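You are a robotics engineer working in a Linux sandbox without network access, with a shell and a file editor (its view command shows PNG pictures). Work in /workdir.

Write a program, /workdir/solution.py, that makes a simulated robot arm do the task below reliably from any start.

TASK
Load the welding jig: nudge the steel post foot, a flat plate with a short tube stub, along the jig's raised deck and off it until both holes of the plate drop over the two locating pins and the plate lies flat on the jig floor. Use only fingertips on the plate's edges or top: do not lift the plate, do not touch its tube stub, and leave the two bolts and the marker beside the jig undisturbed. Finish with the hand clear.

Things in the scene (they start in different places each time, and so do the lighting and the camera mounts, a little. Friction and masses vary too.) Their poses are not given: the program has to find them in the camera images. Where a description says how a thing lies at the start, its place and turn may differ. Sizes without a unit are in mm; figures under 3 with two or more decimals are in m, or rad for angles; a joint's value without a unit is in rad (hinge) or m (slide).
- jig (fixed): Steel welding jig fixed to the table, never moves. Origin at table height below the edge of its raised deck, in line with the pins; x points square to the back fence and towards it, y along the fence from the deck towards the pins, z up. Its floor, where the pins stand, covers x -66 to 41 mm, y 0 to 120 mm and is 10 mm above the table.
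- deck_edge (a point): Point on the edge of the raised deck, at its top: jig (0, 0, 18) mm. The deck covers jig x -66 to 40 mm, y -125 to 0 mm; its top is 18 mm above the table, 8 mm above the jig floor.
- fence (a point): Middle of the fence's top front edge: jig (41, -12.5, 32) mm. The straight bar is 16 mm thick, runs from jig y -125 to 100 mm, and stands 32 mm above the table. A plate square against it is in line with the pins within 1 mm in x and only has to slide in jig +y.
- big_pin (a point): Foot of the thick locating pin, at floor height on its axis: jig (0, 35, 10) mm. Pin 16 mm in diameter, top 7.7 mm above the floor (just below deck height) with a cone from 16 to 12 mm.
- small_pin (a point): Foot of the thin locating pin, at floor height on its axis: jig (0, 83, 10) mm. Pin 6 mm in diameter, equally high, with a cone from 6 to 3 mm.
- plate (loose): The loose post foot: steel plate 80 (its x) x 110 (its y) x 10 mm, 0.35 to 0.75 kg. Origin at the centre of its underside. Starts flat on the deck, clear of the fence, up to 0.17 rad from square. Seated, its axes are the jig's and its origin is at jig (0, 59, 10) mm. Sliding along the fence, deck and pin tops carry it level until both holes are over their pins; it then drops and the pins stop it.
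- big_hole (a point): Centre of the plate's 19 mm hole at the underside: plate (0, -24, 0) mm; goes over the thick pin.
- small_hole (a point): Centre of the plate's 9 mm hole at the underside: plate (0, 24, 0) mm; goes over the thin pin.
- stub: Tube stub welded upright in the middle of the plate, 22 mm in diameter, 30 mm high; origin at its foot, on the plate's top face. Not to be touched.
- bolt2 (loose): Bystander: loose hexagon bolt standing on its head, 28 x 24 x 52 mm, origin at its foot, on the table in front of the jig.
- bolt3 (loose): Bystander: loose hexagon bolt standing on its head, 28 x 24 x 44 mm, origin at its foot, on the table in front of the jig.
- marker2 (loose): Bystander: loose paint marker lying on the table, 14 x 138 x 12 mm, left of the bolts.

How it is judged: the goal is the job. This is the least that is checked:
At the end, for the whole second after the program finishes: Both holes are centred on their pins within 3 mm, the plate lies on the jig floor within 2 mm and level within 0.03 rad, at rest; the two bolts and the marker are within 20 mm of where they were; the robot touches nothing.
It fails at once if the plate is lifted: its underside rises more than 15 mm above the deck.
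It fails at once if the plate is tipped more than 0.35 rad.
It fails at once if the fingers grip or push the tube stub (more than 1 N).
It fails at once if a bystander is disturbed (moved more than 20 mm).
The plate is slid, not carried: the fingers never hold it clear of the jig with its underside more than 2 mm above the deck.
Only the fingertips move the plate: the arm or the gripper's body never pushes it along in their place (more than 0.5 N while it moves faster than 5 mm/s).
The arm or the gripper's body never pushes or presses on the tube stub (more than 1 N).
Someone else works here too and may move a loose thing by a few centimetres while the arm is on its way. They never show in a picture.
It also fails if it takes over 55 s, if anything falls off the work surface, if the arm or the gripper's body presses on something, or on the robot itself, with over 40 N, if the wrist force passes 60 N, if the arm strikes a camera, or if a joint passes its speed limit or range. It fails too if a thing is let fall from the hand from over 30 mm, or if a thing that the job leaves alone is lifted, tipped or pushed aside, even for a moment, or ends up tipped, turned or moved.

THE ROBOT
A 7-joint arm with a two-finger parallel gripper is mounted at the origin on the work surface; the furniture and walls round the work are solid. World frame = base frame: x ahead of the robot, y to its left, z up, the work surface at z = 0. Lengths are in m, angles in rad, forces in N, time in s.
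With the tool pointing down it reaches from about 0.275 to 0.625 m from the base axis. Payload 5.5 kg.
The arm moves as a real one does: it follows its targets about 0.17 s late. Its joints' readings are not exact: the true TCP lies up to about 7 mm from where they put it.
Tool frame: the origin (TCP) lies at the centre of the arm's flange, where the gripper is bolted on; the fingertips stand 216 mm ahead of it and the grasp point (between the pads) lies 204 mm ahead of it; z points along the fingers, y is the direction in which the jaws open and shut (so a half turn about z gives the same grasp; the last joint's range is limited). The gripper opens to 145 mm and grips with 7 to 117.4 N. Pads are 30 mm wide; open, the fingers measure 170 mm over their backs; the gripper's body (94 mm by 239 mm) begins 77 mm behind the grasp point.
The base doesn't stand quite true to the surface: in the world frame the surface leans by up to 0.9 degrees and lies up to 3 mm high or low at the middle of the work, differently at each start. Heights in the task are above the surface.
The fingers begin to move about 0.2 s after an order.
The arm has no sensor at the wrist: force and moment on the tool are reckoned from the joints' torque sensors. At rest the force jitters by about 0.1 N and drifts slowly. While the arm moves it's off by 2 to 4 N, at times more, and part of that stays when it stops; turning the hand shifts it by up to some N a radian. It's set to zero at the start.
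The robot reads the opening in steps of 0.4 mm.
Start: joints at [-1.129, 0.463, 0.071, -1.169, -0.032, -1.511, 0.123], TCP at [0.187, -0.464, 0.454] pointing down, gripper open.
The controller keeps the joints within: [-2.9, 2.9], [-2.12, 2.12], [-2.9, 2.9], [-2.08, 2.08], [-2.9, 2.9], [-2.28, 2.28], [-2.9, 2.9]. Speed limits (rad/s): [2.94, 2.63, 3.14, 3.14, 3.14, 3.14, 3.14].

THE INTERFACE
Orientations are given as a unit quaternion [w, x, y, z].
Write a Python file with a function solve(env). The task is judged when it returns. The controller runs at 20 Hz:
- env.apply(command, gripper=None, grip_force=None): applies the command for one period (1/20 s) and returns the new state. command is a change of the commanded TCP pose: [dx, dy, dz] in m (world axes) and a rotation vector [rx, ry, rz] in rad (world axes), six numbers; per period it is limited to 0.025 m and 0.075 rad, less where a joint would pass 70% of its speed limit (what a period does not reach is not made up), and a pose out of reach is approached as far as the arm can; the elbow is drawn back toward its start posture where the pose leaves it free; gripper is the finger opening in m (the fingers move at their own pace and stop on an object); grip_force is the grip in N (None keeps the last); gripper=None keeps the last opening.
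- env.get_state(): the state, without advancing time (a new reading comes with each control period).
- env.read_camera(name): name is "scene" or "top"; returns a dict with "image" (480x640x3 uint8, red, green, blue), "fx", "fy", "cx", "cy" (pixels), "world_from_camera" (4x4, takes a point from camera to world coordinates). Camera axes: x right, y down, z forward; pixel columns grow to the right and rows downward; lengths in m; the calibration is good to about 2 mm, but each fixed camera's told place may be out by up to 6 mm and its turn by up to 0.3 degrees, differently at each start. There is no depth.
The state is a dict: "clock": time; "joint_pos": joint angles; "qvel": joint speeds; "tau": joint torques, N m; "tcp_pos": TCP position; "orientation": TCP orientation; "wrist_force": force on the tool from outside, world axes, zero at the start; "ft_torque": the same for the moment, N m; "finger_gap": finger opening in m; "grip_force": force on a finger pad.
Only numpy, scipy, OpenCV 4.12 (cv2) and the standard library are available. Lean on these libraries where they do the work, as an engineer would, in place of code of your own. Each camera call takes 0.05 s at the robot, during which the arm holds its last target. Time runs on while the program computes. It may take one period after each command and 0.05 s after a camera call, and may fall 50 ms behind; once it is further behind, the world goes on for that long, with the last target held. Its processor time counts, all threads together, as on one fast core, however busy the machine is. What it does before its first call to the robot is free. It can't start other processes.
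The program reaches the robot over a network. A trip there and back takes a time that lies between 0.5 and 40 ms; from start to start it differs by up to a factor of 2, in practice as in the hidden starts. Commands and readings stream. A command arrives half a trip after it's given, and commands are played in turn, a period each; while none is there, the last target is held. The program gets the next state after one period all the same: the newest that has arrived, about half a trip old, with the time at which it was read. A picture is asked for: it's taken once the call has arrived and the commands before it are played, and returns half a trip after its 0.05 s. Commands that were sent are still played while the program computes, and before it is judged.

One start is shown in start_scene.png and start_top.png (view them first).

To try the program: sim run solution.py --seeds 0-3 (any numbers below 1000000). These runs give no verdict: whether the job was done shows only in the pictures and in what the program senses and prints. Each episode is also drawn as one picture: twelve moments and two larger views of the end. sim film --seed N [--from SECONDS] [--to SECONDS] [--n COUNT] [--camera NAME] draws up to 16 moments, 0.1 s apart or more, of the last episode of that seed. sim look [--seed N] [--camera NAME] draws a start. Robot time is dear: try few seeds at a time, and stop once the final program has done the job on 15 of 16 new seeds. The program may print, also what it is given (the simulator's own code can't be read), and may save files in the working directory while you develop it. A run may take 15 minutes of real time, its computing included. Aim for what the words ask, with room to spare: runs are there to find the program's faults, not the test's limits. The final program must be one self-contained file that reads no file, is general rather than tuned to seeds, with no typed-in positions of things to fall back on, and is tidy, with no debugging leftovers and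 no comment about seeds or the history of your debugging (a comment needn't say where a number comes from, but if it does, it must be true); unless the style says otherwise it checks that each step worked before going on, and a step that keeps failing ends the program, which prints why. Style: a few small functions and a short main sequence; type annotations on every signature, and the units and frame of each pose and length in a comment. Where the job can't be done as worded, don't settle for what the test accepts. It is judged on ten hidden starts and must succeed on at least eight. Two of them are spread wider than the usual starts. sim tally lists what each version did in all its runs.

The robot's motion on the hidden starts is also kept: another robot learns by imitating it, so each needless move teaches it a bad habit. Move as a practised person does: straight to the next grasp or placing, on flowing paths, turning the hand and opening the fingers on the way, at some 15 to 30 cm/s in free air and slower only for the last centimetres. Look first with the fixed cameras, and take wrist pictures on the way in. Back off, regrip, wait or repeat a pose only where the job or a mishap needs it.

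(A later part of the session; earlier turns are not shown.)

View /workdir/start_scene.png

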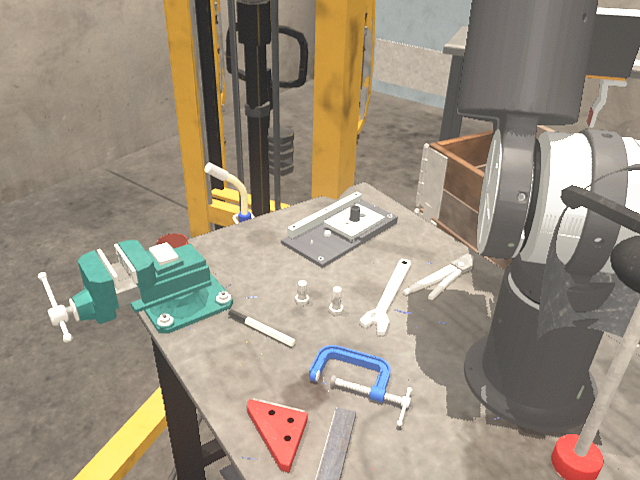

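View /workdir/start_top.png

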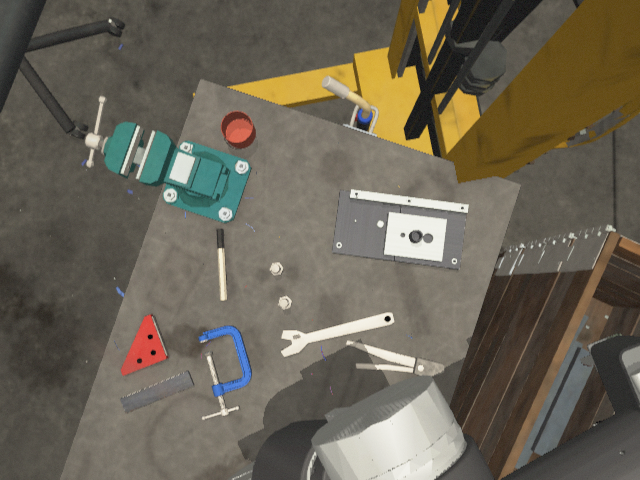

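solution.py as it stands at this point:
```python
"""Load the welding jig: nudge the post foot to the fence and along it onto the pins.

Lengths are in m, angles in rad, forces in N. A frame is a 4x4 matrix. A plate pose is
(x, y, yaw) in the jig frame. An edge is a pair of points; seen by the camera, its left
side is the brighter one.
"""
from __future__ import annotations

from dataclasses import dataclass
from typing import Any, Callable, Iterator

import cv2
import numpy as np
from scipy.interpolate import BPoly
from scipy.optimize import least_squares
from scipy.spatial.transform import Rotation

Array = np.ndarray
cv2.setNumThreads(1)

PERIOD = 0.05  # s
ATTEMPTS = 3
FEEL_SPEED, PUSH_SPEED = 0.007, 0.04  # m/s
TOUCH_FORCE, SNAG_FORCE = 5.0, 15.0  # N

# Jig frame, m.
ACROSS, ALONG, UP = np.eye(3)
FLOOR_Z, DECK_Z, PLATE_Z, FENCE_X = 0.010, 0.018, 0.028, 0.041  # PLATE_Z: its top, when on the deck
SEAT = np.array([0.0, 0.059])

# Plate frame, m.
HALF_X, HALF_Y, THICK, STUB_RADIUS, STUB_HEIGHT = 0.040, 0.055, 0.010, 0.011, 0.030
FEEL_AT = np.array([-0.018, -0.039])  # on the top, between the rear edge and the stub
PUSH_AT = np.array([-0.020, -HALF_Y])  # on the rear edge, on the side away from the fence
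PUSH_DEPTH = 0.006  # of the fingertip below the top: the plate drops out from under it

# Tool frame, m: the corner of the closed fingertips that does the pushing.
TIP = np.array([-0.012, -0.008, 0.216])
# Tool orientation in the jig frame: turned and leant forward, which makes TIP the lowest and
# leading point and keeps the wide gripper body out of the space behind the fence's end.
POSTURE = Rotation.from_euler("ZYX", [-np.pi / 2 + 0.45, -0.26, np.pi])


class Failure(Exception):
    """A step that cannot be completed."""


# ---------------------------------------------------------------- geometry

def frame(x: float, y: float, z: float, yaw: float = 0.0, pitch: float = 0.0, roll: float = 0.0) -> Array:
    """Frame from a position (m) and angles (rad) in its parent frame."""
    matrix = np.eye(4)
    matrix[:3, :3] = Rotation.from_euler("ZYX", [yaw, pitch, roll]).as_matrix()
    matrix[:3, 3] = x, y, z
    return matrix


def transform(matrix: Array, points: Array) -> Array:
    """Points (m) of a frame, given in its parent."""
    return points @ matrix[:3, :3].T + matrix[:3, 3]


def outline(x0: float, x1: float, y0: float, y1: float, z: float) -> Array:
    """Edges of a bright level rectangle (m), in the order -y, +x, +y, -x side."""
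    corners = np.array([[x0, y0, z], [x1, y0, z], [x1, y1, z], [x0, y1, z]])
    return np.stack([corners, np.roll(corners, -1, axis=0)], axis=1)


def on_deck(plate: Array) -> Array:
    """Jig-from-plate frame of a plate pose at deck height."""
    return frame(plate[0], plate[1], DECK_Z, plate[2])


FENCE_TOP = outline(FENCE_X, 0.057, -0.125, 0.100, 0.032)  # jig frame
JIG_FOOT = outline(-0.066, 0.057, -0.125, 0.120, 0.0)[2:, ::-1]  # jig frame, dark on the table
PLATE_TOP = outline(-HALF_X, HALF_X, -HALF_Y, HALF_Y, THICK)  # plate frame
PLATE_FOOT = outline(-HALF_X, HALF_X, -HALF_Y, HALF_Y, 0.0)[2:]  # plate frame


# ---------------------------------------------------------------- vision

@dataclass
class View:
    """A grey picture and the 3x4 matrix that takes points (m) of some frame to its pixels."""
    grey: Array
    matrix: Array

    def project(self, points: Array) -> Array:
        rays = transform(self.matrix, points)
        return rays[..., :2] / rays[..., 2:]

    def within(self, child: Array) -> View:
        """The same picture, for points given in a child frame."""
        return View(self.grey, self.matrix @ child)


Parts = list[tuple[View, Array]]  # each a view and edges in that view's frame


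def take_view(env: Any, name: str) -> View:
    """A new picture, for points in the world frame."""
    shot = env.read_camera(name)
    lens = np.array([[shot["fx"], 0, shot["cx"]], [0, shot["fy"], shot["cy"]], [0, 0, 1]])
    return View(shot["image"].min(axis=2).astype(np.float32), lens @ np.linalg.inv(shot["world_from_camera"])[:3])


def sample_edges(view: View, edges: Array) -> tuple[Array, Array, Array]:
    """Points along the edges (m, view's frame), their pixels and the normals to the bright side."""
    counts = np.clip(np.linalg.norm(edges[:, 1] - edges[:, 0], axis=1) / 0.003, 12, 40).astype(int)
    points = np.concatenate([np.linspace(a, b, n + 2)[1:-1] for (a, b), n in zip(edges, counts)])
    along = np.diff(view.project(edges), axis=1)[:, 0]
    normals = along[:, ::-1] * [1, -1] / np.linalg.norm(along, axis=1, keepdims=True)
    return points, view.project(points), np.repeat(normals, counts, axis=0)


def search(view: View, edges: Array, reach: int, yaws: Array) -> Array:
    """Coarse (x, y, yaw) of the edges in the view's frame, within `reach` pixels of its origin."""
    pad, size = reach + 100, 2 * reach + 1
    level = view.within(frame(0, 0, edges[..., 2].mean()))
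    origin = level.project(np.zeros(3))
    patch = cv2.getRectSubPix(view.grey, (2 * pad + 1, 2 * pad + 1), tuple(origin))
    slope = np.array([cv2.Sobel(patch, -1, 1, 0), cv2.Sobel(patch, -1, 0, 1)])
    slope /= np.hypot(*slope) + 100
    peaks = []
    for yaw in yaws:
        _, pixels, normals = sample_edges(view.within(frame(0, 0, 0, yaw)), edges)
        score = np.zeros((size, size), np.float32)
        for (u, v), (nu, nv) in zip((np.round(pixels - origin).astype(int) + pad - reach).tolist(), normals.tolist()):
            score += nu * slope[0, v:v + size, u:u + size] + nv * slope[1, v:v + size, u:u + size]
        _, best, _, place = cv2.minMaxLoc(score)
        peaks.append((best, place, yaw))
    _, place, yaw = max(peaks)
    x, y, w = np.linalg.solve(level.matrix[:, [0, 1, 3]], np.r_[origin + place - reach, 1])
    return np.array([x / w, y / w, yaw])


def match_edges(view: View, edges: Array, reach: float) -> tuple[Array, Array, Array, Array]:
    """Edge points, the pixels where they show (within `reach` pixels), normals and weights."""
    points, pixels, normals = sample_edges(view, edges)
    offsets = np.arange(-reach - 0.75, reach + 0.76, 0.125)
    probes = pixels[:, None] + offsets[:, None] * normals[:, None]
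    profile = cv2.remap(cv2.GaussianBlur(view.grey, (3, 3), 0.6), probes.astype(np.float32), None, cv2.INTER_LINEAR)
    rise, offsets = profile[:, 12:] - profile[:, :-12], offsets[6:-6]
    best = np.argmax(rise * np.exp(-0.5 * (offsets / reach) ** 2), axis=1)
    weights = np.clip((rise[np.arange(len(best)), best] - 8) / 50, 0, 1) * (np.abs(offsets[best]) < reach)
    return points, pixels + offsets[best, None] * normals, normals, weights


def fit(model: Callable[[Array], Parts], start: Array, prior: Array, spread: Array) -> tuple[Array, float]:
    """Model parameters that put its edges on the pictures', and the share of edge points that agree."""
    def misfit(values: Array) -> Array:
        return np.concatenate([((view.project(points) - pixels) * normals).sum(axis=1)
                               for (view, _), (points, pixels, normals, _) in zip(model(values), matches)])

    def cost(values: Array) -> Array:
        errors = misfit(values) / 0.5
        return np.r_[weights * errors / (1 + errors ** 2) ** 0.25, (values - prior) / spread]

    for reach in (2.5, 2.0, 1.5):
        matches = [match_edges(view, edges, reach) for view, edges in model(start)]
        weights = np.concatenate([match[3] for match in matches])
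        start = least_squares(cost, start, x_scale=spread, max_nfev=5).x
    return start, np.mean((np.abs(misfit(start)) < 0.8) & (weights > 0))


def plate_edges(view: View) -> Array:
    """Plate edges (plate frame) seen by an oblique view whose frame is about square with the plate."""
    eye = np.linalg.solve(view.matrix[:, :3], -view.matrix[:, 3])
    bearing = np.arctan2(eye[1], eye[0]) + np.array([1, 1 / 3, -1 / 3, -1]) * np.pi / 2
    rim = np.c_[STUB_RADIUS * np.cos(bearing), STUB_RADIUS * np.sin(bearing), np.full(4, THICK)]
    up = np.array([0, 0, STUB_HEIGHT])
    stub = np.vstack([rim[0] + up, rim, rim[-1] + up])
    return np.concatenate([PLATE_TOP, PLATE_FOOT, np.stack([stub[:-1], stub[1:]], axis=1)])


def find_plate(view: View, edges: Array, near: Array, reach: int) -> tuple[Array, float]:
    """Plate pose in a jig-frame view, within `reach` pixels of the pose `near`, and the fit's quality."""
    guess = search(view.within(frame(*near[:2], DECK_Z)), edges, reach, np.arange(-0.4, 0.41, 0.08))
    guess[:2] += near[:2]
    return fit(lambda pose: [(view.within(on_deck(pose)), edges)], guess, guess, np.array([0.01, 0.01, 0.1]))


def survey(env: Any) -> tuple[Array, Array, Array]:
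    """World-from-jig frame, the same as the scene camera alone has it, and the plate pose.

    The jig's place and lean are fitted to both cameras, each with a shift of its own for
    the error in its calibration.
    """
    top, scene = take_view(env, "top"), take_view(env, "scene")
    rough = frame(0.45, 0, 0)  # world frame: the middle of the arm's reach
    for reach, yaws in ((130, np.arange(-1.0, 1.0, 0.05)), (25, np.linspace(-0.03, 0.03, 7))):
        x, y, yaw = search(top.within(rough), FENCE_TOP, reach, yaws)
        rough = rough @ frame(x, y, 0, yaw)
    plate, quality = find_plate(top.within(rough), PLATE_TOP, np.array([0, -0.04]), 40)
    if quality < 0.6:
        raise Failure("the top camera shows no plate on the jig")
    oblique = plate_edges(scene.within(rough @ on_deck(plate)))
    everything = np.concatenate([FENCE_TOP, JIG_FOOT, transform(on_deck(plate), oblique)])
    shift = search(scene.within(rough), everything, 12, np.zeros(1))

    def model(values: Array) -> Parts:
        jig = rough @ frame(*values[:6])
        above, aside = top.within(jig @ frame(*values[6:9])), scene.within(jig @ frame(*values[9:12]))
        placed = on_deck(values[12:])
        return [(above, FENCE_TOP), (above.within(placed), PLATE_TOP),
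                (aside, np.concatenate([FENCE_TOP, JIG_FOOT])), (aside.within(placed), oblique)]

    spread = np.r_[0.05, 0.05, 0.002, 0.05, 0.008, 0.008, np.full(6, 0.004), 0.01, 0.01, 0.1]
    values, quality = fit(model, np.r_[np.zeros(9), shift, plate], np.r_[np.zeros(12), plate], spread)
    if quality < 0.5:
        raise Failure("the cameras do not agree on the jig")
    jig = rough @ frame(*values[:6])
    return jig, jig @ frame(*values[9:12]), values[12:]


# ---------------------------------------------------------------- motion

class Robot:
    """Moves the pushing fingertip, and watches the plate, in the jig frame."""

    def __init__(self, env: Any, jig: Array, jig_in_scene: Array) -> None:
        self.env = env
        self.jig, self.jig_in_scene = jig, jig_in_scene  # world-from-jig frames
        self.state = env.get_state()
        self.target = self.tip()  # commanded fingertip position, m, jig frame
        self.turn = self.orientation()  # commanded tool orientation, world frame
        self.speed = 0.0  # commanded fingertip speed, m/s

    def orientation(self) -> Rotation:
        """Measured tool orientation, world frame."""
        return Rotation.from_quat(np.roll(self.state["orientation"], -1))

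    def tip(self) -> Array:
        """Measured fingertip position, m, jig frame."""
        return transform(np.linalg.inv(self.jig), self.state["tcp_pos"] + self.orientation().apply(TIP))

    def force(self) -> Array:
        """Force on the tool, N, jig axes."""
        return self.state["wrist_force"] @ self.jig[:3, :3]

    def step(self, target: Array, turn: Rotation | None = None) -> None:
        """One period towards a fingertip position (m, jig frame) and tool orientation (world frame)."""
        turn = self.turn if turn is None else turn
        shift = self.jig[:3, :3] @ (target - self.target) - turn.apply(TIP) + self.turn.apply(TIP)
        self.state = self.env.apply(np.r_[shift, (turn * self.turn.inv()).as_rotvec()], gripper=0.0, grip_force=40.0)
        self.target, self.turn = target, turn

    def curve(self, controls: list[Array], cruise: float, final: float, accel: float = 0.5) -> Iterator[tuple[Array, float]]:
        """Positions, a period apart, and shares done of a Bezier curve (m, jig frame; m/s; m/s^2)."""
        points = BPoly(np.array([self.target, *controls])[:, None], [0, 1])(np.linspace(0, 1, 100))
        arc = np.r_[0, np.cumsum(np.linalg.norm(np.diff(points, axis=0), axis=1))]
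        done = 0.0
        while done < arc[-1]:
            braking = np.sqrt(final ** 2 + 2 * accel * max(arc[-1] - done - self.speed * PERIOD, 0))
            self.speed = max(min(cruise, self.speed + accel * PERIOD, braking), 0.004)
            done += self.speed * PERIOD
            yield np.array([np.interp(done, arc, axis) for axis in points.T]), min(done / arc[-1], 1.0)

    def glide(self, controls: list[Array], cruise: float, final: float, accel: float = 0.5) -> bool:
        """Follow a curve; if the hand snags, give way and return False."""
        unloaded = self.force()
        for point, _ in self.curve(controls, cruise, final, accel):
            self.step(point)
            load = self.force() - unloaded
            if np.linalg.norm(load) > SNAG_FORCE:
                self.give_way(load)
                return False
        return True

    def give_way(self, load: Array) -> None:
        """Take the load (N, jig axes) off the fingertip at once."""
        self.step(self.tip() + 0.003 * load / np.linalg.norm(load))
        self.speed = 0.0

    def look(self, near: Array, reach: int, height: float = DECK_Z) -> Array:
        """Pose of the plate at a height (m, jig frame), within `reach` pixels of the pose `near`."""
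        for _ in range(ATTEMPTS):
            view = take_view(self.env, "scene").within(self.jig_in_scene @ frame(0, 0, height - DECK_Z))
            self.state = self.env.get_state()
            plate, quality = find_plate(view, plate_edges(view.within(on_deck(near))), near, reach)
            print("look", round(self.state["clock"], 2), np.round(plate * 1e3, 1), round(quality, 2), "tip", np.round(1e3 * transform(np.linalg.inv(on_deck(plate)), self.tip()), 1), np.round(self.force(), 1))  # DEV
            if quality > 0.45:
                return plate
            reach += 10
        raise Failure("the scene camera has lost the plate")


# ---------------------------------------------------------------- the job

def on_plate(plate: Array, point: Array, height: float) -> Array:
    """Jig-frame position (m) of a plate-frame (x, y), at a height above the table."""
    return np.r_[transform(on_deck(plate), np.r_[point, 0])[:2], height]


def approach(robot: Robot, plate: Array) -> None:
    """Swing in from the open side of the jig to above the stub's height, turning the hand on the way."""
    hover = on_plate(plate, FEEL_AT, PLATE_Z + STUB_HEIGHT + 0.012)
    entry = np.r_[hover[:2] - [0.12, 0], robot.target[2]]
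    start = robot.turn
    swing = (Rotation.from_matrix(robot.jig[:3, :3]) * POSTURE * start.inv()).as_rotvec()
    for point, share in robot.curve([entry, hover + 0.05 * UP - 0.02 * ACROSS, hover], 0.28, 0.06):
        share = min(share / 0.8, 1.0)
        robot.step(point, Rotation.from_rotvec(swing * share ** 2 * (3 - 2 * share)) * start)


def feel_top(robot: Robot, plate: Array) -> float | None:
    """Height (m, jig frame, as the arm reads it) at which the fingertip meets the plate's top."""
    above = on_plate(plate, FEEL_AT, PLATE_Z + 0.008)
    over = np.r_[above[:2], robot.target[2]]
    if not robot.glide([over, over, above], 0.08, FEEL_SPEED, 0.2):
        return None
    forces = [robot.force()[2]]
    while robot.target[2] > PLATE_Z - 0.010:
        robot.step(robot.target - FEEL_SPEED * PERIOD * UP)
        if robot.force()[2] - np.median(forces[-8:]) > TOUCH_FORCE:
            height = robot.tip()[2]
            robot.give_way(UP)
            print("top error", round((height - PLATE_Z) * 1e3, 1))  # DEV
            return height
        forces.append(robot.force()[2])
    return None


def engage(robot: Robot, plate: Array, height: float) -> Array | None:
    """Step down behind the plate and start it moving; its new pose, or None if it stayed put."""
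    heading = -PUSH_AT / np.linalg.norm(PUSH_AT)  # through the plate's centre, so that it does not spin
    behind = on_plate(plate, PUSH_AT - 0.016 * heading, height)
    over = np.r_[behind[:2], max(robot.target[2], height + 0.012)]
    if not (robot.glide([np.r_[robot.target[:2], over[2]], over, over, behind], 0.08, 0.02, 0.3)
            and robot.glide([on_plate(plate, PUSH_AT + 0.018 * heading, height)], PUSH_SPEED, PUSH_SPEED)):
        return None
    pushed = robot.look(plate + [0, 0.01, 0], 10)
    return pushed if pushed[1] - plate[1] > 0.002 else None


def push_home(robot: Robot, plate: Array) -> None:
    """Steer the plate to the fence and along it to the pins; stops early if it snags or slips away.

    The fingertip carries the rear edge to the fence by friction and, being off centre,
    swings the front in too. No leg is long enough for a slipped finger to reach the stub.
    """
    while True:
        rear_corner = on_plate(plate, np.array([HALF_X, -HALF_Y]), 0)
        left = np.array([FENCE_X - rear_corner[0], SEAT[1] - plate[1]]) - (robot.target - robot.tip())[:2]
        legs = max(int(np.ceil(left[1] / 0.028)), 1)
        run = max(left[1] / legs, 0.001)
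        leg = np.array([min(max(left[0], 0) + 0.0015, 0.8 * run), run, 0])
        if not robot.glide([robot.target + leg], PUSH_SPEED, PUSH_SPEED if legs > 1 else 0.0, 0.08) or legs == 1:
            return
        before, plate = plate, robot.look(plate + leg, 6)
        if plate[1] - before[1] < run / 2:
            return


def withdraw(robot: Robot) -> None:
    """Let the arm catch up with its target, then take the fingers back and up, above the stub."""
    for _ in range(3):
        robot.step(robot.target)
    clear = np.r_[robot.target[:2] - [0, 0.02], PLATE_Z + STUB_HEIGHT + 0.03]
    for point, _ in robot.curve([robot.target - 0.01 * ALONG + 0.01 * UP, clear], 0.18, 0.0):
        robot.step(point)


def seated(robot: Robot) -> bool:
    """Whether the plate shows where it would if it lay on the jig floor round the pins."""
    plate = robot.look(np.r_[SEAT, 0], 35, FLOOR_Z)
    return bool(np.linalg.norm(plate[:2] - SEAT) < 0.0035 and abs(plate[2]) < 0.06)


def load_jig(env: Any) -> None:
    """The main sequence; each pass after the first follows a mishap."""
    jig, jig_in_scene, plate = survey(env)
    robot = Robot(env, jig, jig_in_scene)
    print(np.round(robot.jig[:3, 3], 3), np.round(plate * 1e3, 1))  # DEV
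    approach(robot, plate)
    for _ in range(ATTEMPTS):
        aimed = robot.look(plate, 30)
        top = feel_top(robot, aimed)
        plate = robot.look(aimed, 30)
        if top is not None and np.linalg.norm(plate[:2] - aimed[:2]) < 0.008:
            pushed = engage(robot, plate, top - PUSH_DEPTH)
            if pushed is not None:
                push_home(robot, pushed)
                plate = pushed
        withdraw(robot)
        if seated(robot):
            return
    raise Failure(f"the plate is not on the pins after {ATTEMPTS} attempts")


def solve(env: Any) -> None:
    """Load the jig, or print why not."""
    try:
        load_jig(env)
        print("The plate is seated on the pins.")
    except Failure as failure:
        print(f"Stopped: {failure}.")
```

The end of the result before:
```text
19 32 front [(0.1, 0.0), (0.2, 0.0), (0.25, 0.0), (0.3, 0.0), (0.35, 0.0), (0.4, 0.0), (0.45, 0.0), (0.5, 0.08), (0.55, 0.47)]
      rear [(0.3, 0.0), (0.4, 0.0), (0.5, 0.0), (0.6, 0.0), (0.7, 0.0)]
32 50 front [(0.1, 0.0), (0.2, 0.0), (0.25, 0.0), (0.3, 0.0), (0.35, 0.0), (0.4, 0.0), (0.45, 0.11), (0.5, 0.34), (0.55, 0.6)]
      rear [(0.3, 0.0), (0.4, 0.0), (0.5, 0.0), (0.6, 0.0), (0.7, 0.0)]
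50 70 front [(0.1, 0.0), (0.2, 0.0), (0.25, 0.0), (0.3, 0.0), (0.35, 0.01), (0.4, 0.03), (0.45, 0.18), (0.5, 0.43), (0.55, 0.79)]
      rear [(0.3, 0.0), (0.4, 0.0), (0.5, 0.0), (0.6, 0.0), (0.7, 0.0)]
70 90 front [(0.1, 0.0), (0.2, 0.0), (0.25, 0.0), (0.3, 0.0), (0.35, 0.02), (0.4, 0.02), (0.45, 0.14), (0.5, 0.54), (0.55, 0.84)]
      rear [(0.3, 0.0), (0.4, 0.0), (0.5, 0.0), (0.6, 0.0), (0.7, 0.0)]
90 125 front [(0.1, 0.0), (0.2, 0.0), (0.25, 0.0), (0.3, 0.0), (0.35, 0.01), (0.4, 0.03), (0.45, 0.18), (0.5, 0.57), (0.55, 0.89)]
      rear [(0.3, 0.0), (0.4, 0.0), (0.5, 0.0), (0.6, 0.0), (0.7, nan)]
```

```bash
cd /workdir; python3 - <<'E'
s=open('/workdir/solution.py').read()
s=s[:s.index("# ---------------------------------------------------------------- motion")]+'''# ---------------------------------------------------------------- motion

class Robot:
    """Moves the pushing fingertip, and keeps track of the plate, in the jig frame."""

    def __init__(self, env: Any) -> None:
        self.env = env
        self.jig, self.jig_in_scene, self.plate = survey(env)
        self.state = env.get_state()
        self.target = self.tip()  # commanded fingertip position, m, jig frame
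        self.turn = self.orientation()  # commanded tool orientation, jig frame
        self.speed = 0.0  # commanded fingertip speed, m/s
        self.forces = deque([np.zeros(3)], maxlen=12)  # latest forces on the tool, N, jig axes

    def orientation(self) -> Rotation:
        """Measured tool orientation, jig frame."""
        return Rotation.from_matrix(self.jig[:3, :3].T) * Rotation.from_quat(np.roll(self.state["orientation"], -1))

    def tip(self) -> Array:
        """Measured fingertip position, m, jig frame."""
        return transform(np.linalg.inv(self.jig), self.state["tcp_pos"]) + self.orientation().apply(TIP)

    def step(self, target: Array, turn: Rotation) -> None:
        """One period towards a fingertip position (m) and tool orientation, both in the jig frame."""
        axes = self.jig[:3, :3]
        shift = target - self.target - turn.apply(TIP) + self.turn.apply(TIP)
        spin = (turn * self.turn.inv()).as_rotvec()
        self.state = self.env.apply(np.r_[axes @ shift, axes @ spin], gripper=0.0, grip_force=40.0)
        self.target, self.turn = target, turn
        self.forces.append(self.state["wrist_force"] @ axes)

    def glide(self, controls: list[Array], cruise: float, final: float, accel: float = 0.5,
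              limit: float = SNAG_FORCE, posture: Rotation | None = None) -> bool:
        """Follow a Bezier curve (m, jig frame; speeds in m/s, m/s^2), turning to `posture` on the way.

        If more than `limit` N opposes the fingertip, it gives way at once and False is returned.
        """
        points = BPoly(np.array([self.target, *controls])[:, None], [0, 1])(np.linspace(0, 1, 100))
        arc = np.r_[0, np.cumsum(np.linalg.norm(np.diff(points, axis=0), axis=1))]
        turns = Slerp([0, 1], Rotation.concatenate([self.turn, self.turn if posture is None else posture]))
        done = 0.0
        while done < arc[-1] - 1e-5:
            braking = np.sqrt(final ** 2 + 2 * accel * max(arc[-1] - done - self.speed * PERIOD, 0))
            self.speed = max(min(cruise, self.speed + accel * PERIOD, braking), 0.004)
            done += self.speed * PERIOD
            point = np.array([np.interp(done, arc, axis) for axis in points.T])
            back = (self.target - point) / np.linalg.norm(self.target - point)
            self.step(point, turns(np.sin(min(done / arc[-1] / 0.85, 1) * np.pi / 2) ** 2))
            if (self.forces[-1] - np.median(self.forces, axis=0)) @ back > limit:
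                self.met = self.tip()
                self.step(self.met + 0.003 * back, self.turn)
                self.speed = 0.0
                return False
        return True

    def look(self, reach: int, height: float = DECK_Z) -> Array:
        """Pose of the plate if it lies at `height` (m, jig frame), within `reach` pixels of the last one."""
        for wider in range(ATTEMPTS):
            view = take_view(self.env, "scene").within(self.jig_in_scene @ frame(0, 0, height - DECK_Z))
            self.state = self.env.get_state()
            edges = plate_edges(view.within(on_deck(self.plate)))
            plate, quality = find_plate(view, edges, self.plate, reach + 15 * wider)
            print("look", round(self.state["clock"], 2), np.round(plate * 1e3, 1), round(quality, 2), "tip", np.round(1e3 * transform(np.linalg.inv(on_deck(plate)), self.tip()), 1), np.round(self.forces[-1], 1))  # DEV
            if quality > 0.45:
                return plate
        raise Failure("the scene camera has lost the plate")

    def on_plate(self, point: Array, height: float) -> Array:
        """Jig-frame position (m) of a plate-frame (x, y), at a jig-frame height."""
        return np.r_[transform(on_deck(self.plate), np.r_[point, 0])[:2], height]


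# ---------------------------------------------------------------- the job

def fence_gaps(plate: Array) -> Array:
    """Distances (m) from the fence of the rear and the front corner of a plate pose."""
    return FENCE_X - transform(on_deck(plate), PLATE_TOP[1])[:, 0]


def steerable(plate: Array) -> bool:
    """Whether pushing from behind can bring a plate pose to the fence before it reaches the pins."""
    return bool(np.all(fence_gaps(plate) < 0.003 + np.array([0.7, 0.4]) * max(SEAT[1] - plate[1], 0)))


def approach(robot: Robot) -> None:
    """Swing in from the open side of the jig to just above the stub's height."""
    hover = robot.on_plate(FEEL_AT, PLATE_Z + STUB_HEIGHT + 0.012)
    entry = np.r_[hover[:2] - [0.12, 0], robot.target[2]]
    if not robot.glide([entry, hover + 0.05 * UP - 0.02 * ACROSS, hover], 0.28, 0.06, posture=REAR_POSTURE):
        raise Failure("something is in the way to the jig")


def withdraw(robot: Robot, direction: Array) -> None:
    """Take the fingers back from a push along `direction` (jig axes) and up, above the stub."""
    clear = np.r_[(robot.target - 0.015 * direction)[:2], PLATE_Z + STUB_HEIGHT + 0.025]
    if not robot.glide([robot.target + 0.01 * (UP - direction), clear], 0.18, 0.0, limit=2 * SNAG_FORCE):
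        raise Failure("the hand cannot get clear")


def feel_height(robot: Robot) -> float:
    """Touch the plate's top; the height to push at (m, jig frame, as the arm reads it)."""
    for _ in range(ATTEMPTS):
        aimed = robot.plate = robot.look(30)
        above = robot.on_plate(FEEL_AT, PLATE_Z + 0.008)
        over = np.r_[above[:2], robot.target[2]]
        touched = not (robot.glide([over, over, above], 0.08, FEEL_SPEED, 0.2, 2 * TOUCH_FORCE)
                       and robot.glide([above - 0.018 * UP], FEEL_SPEED, FEEL_SPEED, limit=TOUCH_FORCE))
        robot.plate = robot.look(30)
        if touched: print("top error", round((robot.met[2] - PLATE_Z) * 1e3, 1))  # DEV
        if touched and robot.met[2] < PLATE_Z + 0.012 and np.linalg.norm((robot.plate - aimed)[:2]) < 0.008:
            return robot.met[2] - PUSH_DEPTH
        withdraw(robot, ALONG)
    raise Failure("the fingertip does not find the plate's top")


def step_down(robot: Robot, beside: Array, posture: Rotation) -> bool:
    """Pass over the plate and down to a point (m, jig frame) beside it; False if the way is blocked."""
    level = max(robot.target[2], beside[2] + PUSH_DEPTH + 0.006)
    over = np.r_[beside[:2], level]
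    cruise = 0.1 if posture.approx_equal(robot.turn, 0.01) else 0.06
    return robot.glide([np.r_[robot.target[:2], level], over, over, beside], cruise, 0.025, 0.3, posture=posture)


def nudge_to_fence(robot: Robot, height: float) -> None:
    """Push the plate's near edge, at a height (m, jig frame), until the fence stops it."""
    beside = robot.on_plate(NUDGE_AT - [STAND_OFF, 0], height)
    home = np.r_[FENCE_X - 2 * HALF_X, beside[1:]]
    if step_down(robot, beside, SIDE_POSTURE) and robot.glide([home - 0.012 * ACROSS], PUSH_SPEED, 0.012, 0.2):
        robot.glide([home + 0.012 * ACROSS], 0.012, 0.012, limit=2 * TOUCH_FORCE)
    withdraw(robot, ACROSS)
    robot.plate = robot.look(30)


def push_home(robot: Robot, height: float) -> None:
    """Push the rear edge, at a height (m, jig frame), to the fence and along it onto the pins.

    The fingertip is off centre, which turns the plate's front towards the fence; as the front
    arrives, the fingertip slants over and takes the rear in by friction. The plate is checked
    after each leg, and the push ends early if it snags, slips or cannot make the fence.
    """
    if not (step_down(robot, robot.on_plate(PUSH_AT - [0, STAND_OFF], height), REAR_POSTURE)
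            and robot.glide([robot.on_plate(PUSH_AT, height)], PUSH_SPEED, PUSH_SPEED)):
        return
    pending = np.zeros(3)  # commanded travel that the last picture does not show yet
    while True:
        left = SEAT[1] - robot.plate[1] - pending[1]
        legs = max(int(np.ceil(left / LEG)), 1)
        run = max(left / legs, 0)
        rear, front = fence_gaps(robot.plate)
        inward = max(rear - pending[0], 0) + 0.0015 - 2 * max(front - (run + pending[1]) / 2, 0)
        leg = np.array([np.clip(inward, -0.2 * run, 0.8 * run), run, 0])
        free = robot.glide([robot.target + leg], PUSH_SPEED, PUSH_SPEED if legs > 1 else 0.0, 0.08)
        before = robot.plate
        robot.plate = before + leg
        if legs == 1 or not free:
            break
        robot.plate = robot.look(8)
        pending = robot.target - robot.tip()
        if robot.plate[1] < before[1] + 0.003 or not steerable(robot.plate):
            return
    for _ in range(2):  # the arm trails its target
        robot.step(robot.target, robot.turn)


def seated(robot: Robot) -> bool:
    """Whether the plate shows where it would if it lay on the jig floor round the pins."""
    plate = robot.look(20, FLOOR_Z)
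    return bool(np.linalg.norm(plate[:2] - SEAT) < 0.0035 and abs(plate[2]) < 0.06)


def load_jig(env: Any) -> None:
    """The main sequence; a further pass is made only if the plate did not drop."""
    robot = Robot(env)
    print(np.round(robot.jig[:3, 3], 3), np.round(robot.plate * 1e3, 1))  # DEV
    approach(robot)
    height = feel_height(robot)
    for _ in range(ATTEMPTS):
        if not steerable(robot.plate):
            nudge_to_fence(robot, height)
        push_home(robot, height)
        withdraw(robot, ALONG)
        if seated(robot):
            return
        robot.plate = robot.look(20)
        if robot.plate[1] > SEAT[1] + 0.003:
            raise Failure("the plate has passed the pins without dropping")
    raise Failure(f"the plate is not on the pins after {ATTEMPTS} pushes")


def solve(env: Any) -> None:
    """Load the jig, or print why not."""
    try:
        load_jig(env)
        print("The plate is seated on the pins.")
    except Failure as failure:
        print(f"Stopped: {failure}.")
'''
s=s.replace("from dataclasses import","from collections import deque\nfrom dataclasses import").replace(", Iterator","").replace("import Rotation","import Rotation, Slerp")
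s=s.replace("PUSH_AT = np.array([-0.020,","PUSH_AT = np.array([-0.028,")
s=s.replace("FEEL_AT = np.array([-0.018, -0.039])","FEEL_AT = np.array([-0.020, -0.039])")
s=s.replace("PUSH_DEPTH = 0.006","NUDGE_AT = np.array([-HALF_X, 0.010])  # on the near edge\nSTAND_OFF = 0.016  # of the fingertip from an edge as it comes down\nPUSH_DEPTH = 0.006")
s=s.replace("TOUCH_FORCE, SNAG_FORCE = 5.0, 15.0  # N\n","TOUCH_FORCE, SNAG_FORCE = 5.0, 15.0  # N\nLEG = 0.032  # m, longest push between two pictures\n")
s=s.replace("TIP = np.array([-0.012,","TIP = np.array([-0.009,")
s=s.replace('''POSTURE = Rotation.from_euler("ZYX", [-np.pi / 2 + 0.45, -0.26, np.pi])''','''REAR_POSTURE = Rotation.from_euler("ZYX", [-np.pi / 2 + 0.45, -0.26, np.pi])
SIDE_POSTURE = Rotation.from_euler("z", -0.8) * REAR_POSTURE  # TIP leads towards the fence''')
s=s.replace("        self.speed = 0.0  # commanded fingertip speed, m/s\n","        self.speed = 0.0  # commanded fingertip speed, m/s\n        self.met = self.target  # where the fingertip last met resistance, m, jig frame\n")
open('/workdir/solution.py','w').write(s)
E
cat solution.py devwrap.py > dev.py; sim run dev.py --seeds 35,20,7,42,23,51
```

```text
seed 35: ran (12.97 s, 0.29 s of it while the program computed)
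  peaks (forces smoothed over 0.04 s; joint_speed as a share of its limit): {'wrist_N': 14.36, 'joint_speed': 0.35}
  printed:
    key 3730840
    [ 0.565 -0.089  0.   ] [-22.5 -60.2 143. ]
    look 2.77 [-22.4 -59.9 122.4] 0.63 tip [-25.  -36.2  59.7] [-1.   1.5 -2.2]
    look 5.3 [-22.4 -59.9 131.5] 0.64 tip [-19.8 -39.5   8.5] [-3.   4.4 14.1]
    top error -1.6
    look 7.28 [-17.4 -40.8 -55.2] 0.71 tip [-29.1 -52.3   1.1] [-0.6  0.7  0.9]
    look 8.15 [  -4.2  -21.2 -102.3] 0.65 tip [-23.1 -51.7   4. ] [-3.2  1.3 -0.6]
    look 8.93 [ 1.1  9.1 10.1] 0.7 tip [-22.6 -51.2   2.9] [-0.6 -0.4  1.2]
    look 9.62 [ 1.2 32.3  3.9] 0.69 tip [-19.9 -51.3   2.8] [-2.9 -0.1  1.2]
    look 11.59 [  1.   59.4 -18.1] 0.67 tip [-16.8 -66.9  63.7] [-1.   1.1 -0.1]
    The plate is seated on the pins.
seed 20: ran (12.5 s, 0.27 s of it while the program computed)
  peaks (forces smoothed over 0.04 s; joint_speed as a share of its limit): {'wrist_N': 17.59, 'joint_speed': 0.48}
  printed:
    key 3692620
    [ 0.491 -0.025  0.002] [-18.2 -56.7 163.3]
    look 2.78 [-18.7 -56.8 164.8] 0.91 tip [-27.  -37.7  59.1] [ 1.6  2.5 -1. ]
    look 5.21 [-18.9 -56.5 153. ] 0.72 tip [-18.9 -40.    9. ] [-2.3  2.7 16.8]
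    top error -0.9
    look 7.13 [-12.2 -37.4  14.4] 0.68 tip [-31.8 -52.3   3.6] [-0.1 -1.  -0.8]
    look 8.12 [  0.6  -7.8 -10.5] 0.67 tip [-30.  -52.4   4.3] [ 0.1  0.4 -1. ]
    look 8.99 [ 0.5 24.   6.3] 0.69 tip [-28.5 -51.9   3.7] [-1.6 -0.2 -0.5]
    look 11.12 [ -0.4  60.1 -19.4] 0.84 tip [-24.5 -67.9  63.7] [-1.4 -0.5 -0.5]
    The plate is seated on the pins.
seed 7: ran (11.02 s, 0.24 s of it while the program computed)
  peaks (forces smoothed over 0.04 s; joint_speed as a share of its limit): {'wrist_N': 22.14, 'joint_speed': 0.52}
  printed:
    key 3667406
    [ 0.453 -0.109 -0.002] [-19.9 -23.4 108.3]
    look 2.58 [-19.2 -23.5 104.6] 0.74 tip [-27.2 -37.9  58. ] [-0.9  1.2 -0.1]
    look 4.7 [-19.4 -23.4 104.9] 0.75 tip [-19.6 -39.6  11.1] [-4.5  4.4 22.8]
    top error 1.1
    look 6.62 [-10.8  -2.8 -92.7] 0.75 tip [-30.5 -56.6   5.7] [ 0.4 -1.1  1.3]
    look 7.58 [  0.2  25.7 -29.6] 0.7 tip [-28.1 -56.    6.4] [-2.1 -3.2 -0.5]
    look 9.65 [  1.1  59.9 -10.8] 0.78 tip [-26.3 -70.4  63.6] [-0.4  1.7  0.2]
    The plate is seated on the pins.
seed 42: ran (11.19 s, 0.26 s of it while the program computed)
  peaks (forces smoothed over 0.04 s; joint_speed as a share of its limit): {'wrist_N': 13.72, 'joint_speed': 0.44}
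  printed:
    key 3485165
    [ 0.489 -0.083  0.002] [-22.2 -18.7  96.3]
    look 2.7 [-21.  -18.3 105. ] 0.84 tip [-27.7 -37.6  59.3] [ 3.5 -1.5 -1.5]
    look 5.02 [-21.4 -18.2 102.5] 0.74 tip [-19.2 -39.7   9.5] [ 0.8  0.7 14.9]
    top error -0.3
    look 6.88 [ -13.3   -0.4 -107.9] 0.81 tip [-29.4 -56.    4.1] [ 0.7 -2.4  1.6]
    look 7.85 [ -0.6  27.7 -28.4] 0.78 tip [-27.  -56.4   5. ] [ 2.8 -3.7 -0.5]
    look 9.82 [  0.1  61.6 -10.2] 0.73 tip [-23.9 -73.2  63.8] [ 2.1 -3.3  1.4]
    The plate is seated on the pins.
seed 23: ran (10.77 s, 0.25 s of it while the program computed)
  peaks (forces smoothed over 0.04 s; joint_speed as a share of its limit): {'wrist_N': 20.44, 'joint_speed': 0.54}
  printed:
    key 3511553
    [ 0.46  -0.122  0.001] [-14.9 -24.7 -96.3]
    look 2.55 [-14.8 -24.9 -97.2] 0.88 tip [-29.  -40.   59.5] [ 1.3  1.  -0.4]
    look 4.53 [-14.9 -24.7 -95.4] 0.83 tip [-19.6 -39.5  12.1] [-4.6  1.4 20.7]
    top error 2.2
    look 6.59 [ 0.1  1.7 -9.5] 0.86 tip [-27.7 -55.7   7.2] [ 0.1 -3.3  0.1]
    look 7.37 [ 0.5 30.9  0.3] 0.83 tip [-24.9 -55.    6.4] [-0.  -2.4  1.2]
    look 9.38 [  0.4  58.9 -10.2] 0.84 tip [-22.2 -70.1  64. ] [ 0.  -0.8  0.8]
    The plate is seated on the pins.
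seed 51: ran (11.57 s, 0.26 s of it while the program computed)
  peaks (forces smoothed over 0.04 s; joint_speed as a share of its limit): {'wrist_N': 18.04, 'joint_speed': 0.55}
  printed:
    key 3482427
    [ 0.429 -0.153 -0.001] [-12.9 -50.6  75.8]
    look 2.38 [-13.2 -50.5  73.8] 0.93 tip [-25.8 -37.4  58.6] [-0.9  0.7 -1.9]
    look 4.61 [-13.  -50.6  76.3] 0.86 tip [-19.7 -39.4  10.4] [-3.2  3.7 18.3]
    top error 0.5
    look 6.49 [ -4.4 -30.7 -84. ] 0.91 tip [-26.5 -55.8   4.7] [-0.8  0.4  0.2]
    look 7.38 [0.8 1.6 4.4] 0.93 tip [-25.8 -55.9   5. ] [-1.5  0.2  1.4]
    look 8.16 [ 0.8 28.1 11. ] 0.91 tip [-23.8 -55.7   5. ] [-1.4  0.6  1. ]
    look 10.19 [ -0.2  59.7 -20.8] 0.91 tip [-19.6 -72.   63.9] [ 0.  -0.4  2.1]
    The plate is seated on the pins.
seed 7 drawn, picture: /workdir/pics/film_37_7.png
seed 20 drawn, picture: /workdir/pics/film_37_20.png
seed 23 drawn, picture: /workdir/pics/film_37_23.png
seed 35 drawn, picture: /workdir/pics/film_37_35.png
seed 42 drawn, picture: /workdir/pics/film_37_42.png
seed 51 drawn, picture: /workdir/pics/film_37_51.png
6 run
```

```bash
cd /workdir; cat > inj1.py <<'E'

_sv=survey
def survey(env):
    a,b,p=_sv(env); return a,b,p+[0.018,0.028,-0.1]
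_st=steerable;_n=[0]
def steerable(p):
    _n[0]+=1
    return _n[0]>1 and _st(p)
E
cat > inj2.py <<'E'

_ph=push_home;_n=[0]
def push_home(r,h):
    global PUSH_AT
    _n[0]+=1;keep=PUSH_AT
    if _n[0]==1: PUSH_AT=np.array([-0.002,-HALF_Y])
    _ph(r,h);PUSH_AT=keep
E
cat solution.py inj1.py devwrap.py > dev1.py; cat solution.py inj2.py devwrap.py > dev2.py; sim run dev1.py --seeds 49; sim run dev2.py --seeds 34
cat > t10.py <<'E'
from solution import *
import pickle,glob
for f in sorted(glob.glob('data/g_*')):
    d=pickle.load(open(f,'rb'))
    class E: read_camera=lambda s,n:d[n]
    top=take_view(E(),'top');rough=frame(.45,0,0)
    for reach, yaws in ((130, np.arange(-1.0, 1.0, 0.05)), (25, np.linspace(-0.03, 0.03, 7))):
        x, y, yaw = search(top.within(rough), FENCE_TOP, reach, yaws);rough = rough @ frame(x, y, 0, yaw)
    v=top.within(rough);P,px,n,w=match_edges(v,FENCE_TOP,4);o=((px-v.project(P))*n).sum(1)
    print(np.median(o[:12]).round(1),np.median(o[52:64]).round(1),end=' | ')
E
python3 t10.py
```

```text
seed 49: ran (17.83 s, 0.26 s of it while the program computed)
  peaks (forces smoothed over 0.04 s; joint_speed as a share of its limit): {'wrist_N': 18.78, 'joint_speed': 0.36}
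  printed:
    key 3574249
    [ 0.594 -0.067 -0.001] [  3.2 -31.5  71. ]
    look 2.95 [-14.9 -60.1 163.3] 0.71 tip [-7.1 -8.6 61.1] [ 1.8 -0.7 -0.3]
    look 5.47 [-15.4 -59.3 171.6] 0.65 tip [-19.6 -40.2  10.3] [-0.5  2.4 10.6]
    top error 0.4
    look 9.04 [  0.7 -66.9  -8.5] 0.76 tip [-67.3   4.9  63.8] [ 1.7  1.7 -1.4]
    look 12.61 [  0.7 -37.3   4.9] 0.69 tip [-26.7 -56.8   4.9] [ 1.8 -1.8 -1. ]
    look 13.47 [ 0.7 -5.8 -1. ] 0.7 tip [-24.7 -57.    4.9] [ 2.  -1.1 -0.4]
    look 14.34 [ 0.5 25.2  3.6] 0.7 tip [-23.1 -57.4   5. ] [ 1.2 -0.1 -0.1]
    look 16.46 [-0.1 59.9 -8.4] 0.8 tip [-20.  -73.5  63.9] [2.7 0.  1.6]
    The plate is seated on the pins.
seed 49 drawn, picture: /workdir/pics/film_38_49.png
1 run
seed 34: ran (20.64 s, 0.24 s of it while the program computed)
  peaks (forces smoothed over 0.04 s; joint_speed as a share of its limit): {'wrist_N': 20.73, 'joint_speed': 0.43}
  printed:
    key 3803207
    [ 0.518 -0.081 -0.001] [-17.  -26.9 135.7]
    look 2.77 [-16.1 -27.6 147.8] 0.92 tip [-26.6 -36.   58.6] [-0.  -0.1 -1.3]
    look 5.49 [-16.3 -27.2 145.8] 0.86 tip [-19.3 -40.    6.9] [-1.   1.3 15.3]
    top error -3.0
    look 7.47 [-19.6  -3.7 124.7] 0.87 tip [ -2.1 -53.5   1.5] [ 0.9 -1.6  1.5]
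    look 8.34 [-22.4  27.5  66.3] 0.87 tip [ -2.5 -53.8   1.5] [ 1.  -0.4  0.9]
    look 9.22 [-13.8  24.4  54.5] 0.95 tip [-11.7 -63.6  64. ] [ 0.2  1.  -0.6]
    look 9.3 [-22.7  31.3  57.3] 0.96 tip [ -3.7 -71.1  64.5] [ 0.2  1.  -0.6]
    look 14.43 [ 0.9 30.   2.5] 0.9 tip [-65.6   6.2  63.8] [-0.8  0.5  0.2]
    look 19.26 [  0.8  59.6 -10.4] 0.94 tip [-25.5 -70.6  63.6] [ 0.7 -1.1 -0.6]
    The plate is seated on the pins.
seed 34 drawn, picture: /workdir/pics/film_39_34.png
1 run
-0.4 0.6 | 0.0 0.4 | 0.0 0.0 | 0.6 0.4 | 0.1 0.0 | 0.6 -0.4 | 0.4 0.3 | 0.5 -0.2 | 0.4 -0.1 | 0.5 0.1 | 0.4 0.6 | 0.0 -0.1 | 0.1 0.0 | 0.4 0.0 | 0.1 0.3 | 0.2 0.2 | -0.5 0.7 | 0.6 -0.5 | 0.6 0.1 | 0.6 0.6 |
```

```bash
cd /workdir; cp solution.py verbose.py; sed -i '/# DEV$/d' solution.py; python3 - <<'E'
s=open('/workdir/solution.py').read()
s=s.replace('''    guess = search(view.within(frame(*near[:2], DECK_Z))''','''    def model(pose: Array) -> Parts:
        return [(view.within(on_deck(pose)), edges)]

    guess = search(view.within(frame(*near[:2], DECK_Z))''').replace("fit(lambda pose: [(view.within(on_deck(pose)), edges)], guess","fit(model, guess")
s=s.replace('''    def project(self, points: Array) -> Array:
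''','''    def project(self, points: Array) -> Array:
        """Pixels of points (m) in the view's frame."""
''')
s=s.replace('''        self.jig, self.jig_in_scene, self.plate = survey(env)''','''        self.jig, self.jig_in_scene, self.plate = survey(env)  # two world-from-jig frames, a plate pose''')
s=s.replace('''    def model(values: Array) -> Parts:
        jig =''','''    def model(values: Array) -> Parts:
        """Values (m, rad): the jig in the rough frame (6), each camera's shift (3 + 3), the plate pose (3)."""
        jig =''')
s=s.replace('''    height = feel_height(robot)
''','''    height = feel_height(robot)  # m, jig frame
''')
s=s.replace('''    return FENCE_X - transform(on_deck(plate), PLATE_TOP[1])''','''    return FENCE_X - transform(on_deck(plate), PLATE_TOP[1])''')
s=s.replace("pending = np.zeros(3)  # commanded travel that","pending = np.zeros(3)  # m, jig axes: commanded travel that")
open('/workdir/solution.py','w').write(s)
E
sed -n 1,215p solution.py; sim run solution.py --seeds 1000-1007
```

```text
"""Load the welding jig: nudge the post foot to the fence and along it onto the pins.

Lengths are in m, angles in rad, forces in N. A frame is a 4x4 matrix. A plate pose is
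(x, y, yaw) in the jig frame. An edge is a pair of points; seen by the camera, its left
side is the brighter one.
"""
from __future__ import annotations

from collections import deque
from dataclasses import dataclass
from typing import Any, Callable

import cv2
import numpy as np
from scipy.interpolate import BPoly
from scipy.optimize import least_squares
from scipy.spatial.transform import Rotation, Slerp

Array = np.ndarray
cv2.setNumThreads(1)

PERIOD = 0.05  # s
ATTEMPTS = 3
FEEL_SPEED, PUSH_SPEED = 0.007, 0.04  # m/s
TOUCH_FORCE, SNAG_FORCE = 5.0, 15.0  # N
LEG = 0.032  # m, longest push between two pictures

# Jig frame, m.
ACROSS, ALONG, UP = np.eye(3)
FLOOR_Z, DECK_Z, PLATE_Z, FENCE_X = 0.010, 0.018, 0.028, 0.041  # PLATE_Z: its top, when on the deck
SEAT = np.array([0.0, 0.059])

# Plate frame, m.
HALF_X, HALF_Y, THICK, STUB_RADIUS, STUB_HEIGHT = 0.040, 0.055, 0.010, 0.011, 0.030
FEEL_AT = np.array([-0.020, -0.039])  # on the top, between the rear edge and the stub
PUSH_AT = np.array([-0.028, -HALF_Y])  # on the rear edge, on the side away from the fence
NUDGE_AT = np.array([-HALF_X, 0.010])  # on the near edge
STAND_OFF = 0.016  # of the fingertip from an edge as it comes down
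PUSH_DEPTH = 0.006  # of the fingertip below the top: the plate drops out from under it

# Tool frame, m: the corner of the closed fingertips that does the pushing.
TIP = np.array([-0.009, -0.008, 0.216])
# Tool orientation in the jig frame: turned and leant forward, which makes TIP the lowest and
# leading point and keeps the wide gripper body out of the space behind the fence's end.
REAR_POSTURE = Rotation.from_euler("ZYX", [-np.pi / 2 + 0.45, -0.26, np.pi])
SIDE_POSTURE = Rotation.from_euler("z", -0.8) * REAR_POSTURE  # TIP leads towards the fence


class Failure(Exception):
    """A step that cannot be completed."""


# ---------------------------------------------------------------- geometry

def frame(x: float, y: float, z: float, yaw: float = 0.0, pitch: float = 0.0, roll: float = 0.0) -> Array:
    """Frame from a position (m) and angles (rad) in its parent frame."""
    matrix = np.eye(4)
    matrix[:3, :3] = Rotation.from_euler("ZYX", [yaw, pitch, roll]).as_matrix()
    matrix[:3, 3] = x, y, z
    return matrix


def transform(matrix: Array, points: Array) -> Array:
    """Points (m) of a frame, given in its parent."""
    return points @ matrix[:3, :3].T + matrix[:3, 3]


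def outline(x0: float, x1: float, y0: float, y1: float, z: float) -> Array:
    """Edges of a bright level rectangle (m), in the order -y, +x, +y, -x side."""
    corners = np.array([[x0, y0, z], [x1, y0, z], [x1, y1, z], [x0, y1, z]])
    return np.stack([corners, np.roll(corners, -1, axis=0)], axis=1)


def on_deck(plate: Array) -> Array:
    """Jig-from-plate frame of a plate pose at deck height."""
    return frame(plate[0], plate[1], DECK_Z, plate[2])


FENCE_TOP = outline(FENCE_X, 0.057, -0.125, 0.100, 0.032)  # jig frame
JIG_FOOT = outline(-0.066, 0.057, -0.125, 0.120, 0.0)[2:, ::-1]  # jig frame, dark on the table
PLATE_TOP = outline(-HALF_X, HALF_X, -HALF_Y, HALF_Y, THICK)  # plate frame
PLATE_FOOT = outline(-HALF_X, HALF_X, -HALF_Y, HALF_Y, 0.0)[2:]  # plate frame


# ---------------------------------------------------------------- vision

@dataclass
class View:
    """A grey picture and the 3x4 matrix that takes points (m) of some frame to its pixels."""
    grey: Array
    matrix: Array

    def project(self, points: Array) -> Array:
        """Pixels of points (m) in the view's frame."""
        rays = transform(self.matrix, points)
        return rays[..., :2] / rays[..., 2:]

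    def within(self, child: Array) -> View:
        """The same picture, for points given in a child frame."""
        return View(self.grey, self.matrix @ child)


Parts = list[tuple[View, Array]]  # each a view and edges in that view's frame


def take_view(env: Any, name: str) -> View:
    """A new picture, for points in the world frame."""
    shot = env.read_camera(name)
    lens = np.array([[shot["fx"], 0, shot["cx"]], [0, shot["fy"], shot["cy"]], [0, 0, 1]])
    return View(shot["image"].min(axis=2).astype(np.float32), lens @ np.linalg.inv(shot["world_from_camera"])[:3])


def sample_edges(view: View, edges: Array) -> tuple[Array, Array, Array]:
    """Points along the edges (m, view's frame), their pixels and the normals to the bright side."""
    counts = np.clip(np.linalg.norm(edges[:, 1] - edges[:, 0], axis=1) / 0.003, 12, 40).astype(int)
    points = np.concatenate([np.linspace(a, b, n + 2)[1:-1] for (a, b), n in zip(edges, counts)])
    along = np.diff(view.project(edges), axis=1)[:, 0]
    normals = along[:, ::-1] * [1, -1] / np.linalg.norm(along, axis=1, keepdims=True)
    return points, view.project(points), np.repeat(normals, counts, axis=0)


def search(view: View, edges: Array, reach: int, yaws: Array) -> Array:
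    """Coarse (x, y, yaw) of the edges in the view's frame, within `reach` pixels of its origin."""
    pad, size = reach + 100, 2 * reach + 1
    level = view.within(frame(0, 0, edges[..., 2].mean()))
    origin = level.project(np.zeros(3))
    patch = cv2.getRectSubPix(view.grey, (2 * pad + 1, 2 * pad + 1), tuple(origin))
    slope = np.array([cv2.Sobel(patch, -1, 1, 0), cv2.Sobel(patch, -1, 0, 1)])
    slope /= np.hypot(*slope) + 100
    peaks = []
    for yaw in yaws:
        _, pixels, normals = sample_edges(view.within(frame(0, 0, 0, yaw)), edges)
        score = np.zeros((size, size), np.float32)
        for (u, v), (nu, nv) in zip((np.round(pixels - origin).astype(int) + pad - reach).tolist(), normals.tolist()):
            score += nu * slope[0, v:v + size, u:u + size] + nv * slope[1, v:v + size, u:u + size]
        _, best, _, place = cv2.minMaxLoc(score)
        peaks.append((best, place, yaw))
    _, place, yaw = max(peaks)
    x, y, w = np.linalg.solve(level.matrix[:, [0, 1, 3]], np.r_[origin + place - reach, 1])
    return np.array([x / w, y / w, yaw])


def match_edges(view: View, edges: Array, reach: float) -> tuple[Array, Array, Array, Array]:
    """Edge points, the pixels where they show (within `reach` pixels), normals and weights."""
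    points, pixels, normals = sample_edges(view, edges)
    offsets = np.arange(-reach - 0.75, reach + 0.76, 0.125)
    probes = pixels[:, None] + offsets[:, None] * normals[:, None]
    profile = cv2.remap(cv2.GaussianBlur(view.grey, (3, 3), 0.6), probes.astype(np.float32), None, cv2.INTER_LINEAR)
    rise, offsets = profile[:, 12:] - profile[:, :-12], offsets[6:-6]
    best = np.argmax(rise * np.exp(-0.5 * (offsets / reach) ** 2), axis=1)
    weights = np.clip((rise[np.arange(len(best)), best] - 8) / 50, 0, 1) * (np.abs(offsets[best]) < reach)
    return points, pixels + offsets[best, None] * normals, normals, weights


def fit(model: Callable[[Array], Parts], start: Array, prior: Array, spread: Array) -> tuple[Array, float]:
    """Model parameters that put its edges on the pictures', and the share of edge points that agree."""
    def misfit(values: Array) -> Array:
        return np.concatenate([((view.project(points) - pixels) * normals).sum(axis=1)
                               for (view, _), (points, pixels, normals, _) in zip(model(values), matches)])

    def cost(values: Array) -> Array:
        errors = misfit(values) / 0.5
        return np.r_[weights * errors / (1 + errors ** 2) ** 0.25, (values - prior) / spread]

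    for reach in (2.5, 2.0, 1.5):
        matches = [match_edges(view, edges, reach) for view, edges in model(start)]
        weights = np.concatenate([match[3] for match in matches])
        start = least_squares(cost, start, x_scale=spread, max_nfev=5).x
    return start, np.mean((np.abs(misfit(start)) < 0.8) & (weights > 0))


def plate_edges(view: View) -> Array:
    """Plate edges (plate frame) seen by an oblique view whose frame is about square with the plate."""
    eye = np.linalg.solve(view.matrix[:, :3], -view.matrix[:, 3])
    bearing = np.arctan2(eye[1], eye[0]) + np.array([1, 1 / 3, -1 / 3, -1]) * np.pi / 2
    rim = np.c_[STUB_RADIUS * np.cos(bearing), STUB_RADIUS * np.sin(bearing), np.full(4, THICK)]
    up = np.array([0, 0, STUB_HEIGHT])
    stub = np.vstack([rim[0] + up, rim, rim[-1] + up])
    return np.concatenate([PLATE_TOP, PLATE_FOOT, np.stack([stub[:-1], stub[1:]], axis=1)])


def find_plate(view: View, edges: Array, near: Array, reach: int) -> tuple[Array, float]:
    """Plate pose in a jig-frame view, within `reach` pixels of the pose `near`, and the fit's quality."""
    def model(pose: Array) -> Parts:
        return [(view.within(on_deck(pose)), edges)]

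    guess = search(view.within(frame(*near[:2], DECK_Z)), edges, reach, np.arange(-0.4, 0.41, 0.08))
    guess[:2] += near[:2]
    return fit(model, guess, guess, np.array([0.01, 0.01, 0.1]))


def survey(env: Any) -> tuple[Array, Array, Array]:
    """World-from-jig frame, the same as the scene camera alone has it, and the plate pose.

    The jig's place and lean are fitted to both cameras, each with a shift of its own for
    the error in its calibration.
    """
    top, scene = take_view(env, "top"), take_view(env, "scene")
    rough = frame(0.45, 0, 0)  # world frame: the middle of the arm's reach
    for reach, yaws in ((130, np.arange(-1.0, 1.0, 0.05)), (25, np.linspace(-0.03, 0.03, 7))):
        x, y, yaw = search(top.within(rough), FENCE_TOP, reach, yaws)
        rough = rough @ frame(x, y, 0, yaw)
    plate, quality = find_plate(top.within(rough), PLATE_TOP, np.array([0, -0.04]), 40)
    if quality < 0.6:
        raise Failure("the top camera shows no plate on the jig")
    oblique = plate_edges(scene.within(rough @ on_deck(plate)))
    everything = np.concatenate([FENCE_TOP, JIG_FOOT, transform(on_deck(plate), oblique)])
    shift = search(scene.within(rough), everything, 12, np.zeros(1))

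    def model(values: Array) -> Parts:
        """Values (m, rad): the jig in the rough frame (6), each camera's shift (3 + 3), the plate pose (3)."""
        jig = rough @ frame(*values[:6])
        above, aside = top.within(jig @ frame(*values[6:9])), scene.within(jig @ frame(*values[9:12]))
        placed = on_deck(values[12:])
        return [(above, FENCE_TOP), (above.within(placed), PLATE_TOP),
seed 1000: ran (11.97 s, 0.25 s of it while the program computed)
  peaks (forces smoothed over 0.04 s; joint_speed as a share of its limit): {'wrist_N': 17.99, 'joint_speed': 0.5}
  printed:
    The plate is seated on the pins.
seed 1001: ran (12.07 s, 0.24 s of it while the program computed)
  peaks (forces smoothed over 0.04 s; joint_speed as a share of its limit): {'wrist_N': 17.83, 'joint_speed': 0.4}
  printed:
    The plate is seated on the pins.
seed 1002: ran (11.4 s, 0.27 s of it while the program computed)
  peaks (forces smoothed over 0.04 s; joint_speed as a share of its limit): {'wrist_N': 21.35, 'joint_speed': 0.53}
  printed:
    The plate is seated on the pins.
seed 1003: ran (11.39 s, 0.23 s of it while the program computed)
  peaks (forces smoothed over 0.04 s; joint_speed as a share of its limit): {'wrist_N': 11.42, 'joint_speed': 0.38}
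  printed:
    The plate is seated on the pins.
seed 1004: ran (11.52 s, 0.18 s of it while the program computed)
  peaks (forces smoothed over 0.04 s; joint_speed as a share of its limit): {'wrist_N': 16.29, 'joint_speed': 0.44}
  printed:
    The plate is seated on the pins.
seed 1005: ran (11.35 s, 0.21 s of it while the program computed)
  peaks (forces smoothed over 0.04 s; joint_speed as a share of its limit): {'wrist_N': 14.75, 'joint_speed': 0.43}
  printed:
    The plate is seated on the pins.
seed 1006: ran (11.79 s, 0.23 s of it while the program computed)
  peaks (forces smoothed over 0.04 s; joint_speed as a share of its limit): {'wrist_N': 14.72, 'joint_speed': 0.48}
  printed:
    The plate is seated on the pins.
seed 1007: ran (11.2 s, 0.18 s of it while the program computed)
  peaks (forces smoothed over 0.04 s; joint_speed as a share of its limit): {'wrist_N': 18.35, 'joint_speed': 0.52}
  printed:
    The plate is seated on the pins.
seed 1000 drawn, picture: /workdir/pics/film_47_1000.png
seed 1001 drawn, picture: /workdir/pics/film_47_1001.png
seed 1002 drawn, picture: /workdir/pics/film_47_1002.png
seed 1003 drawn, picture: /workdir/pics/film_47_1003.png
seed 1004 drawn, picture: /workdir/pics/film_47_1004.png
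seed 1005 drawn, picture: /workdir/pics/film_47_1005.png
seed 1006 drawn, picture: /workdir/pics/film_47_1006.png
seed 1007 drawn, picture: /workdir/pics/film_47_1007.png
8 run
```

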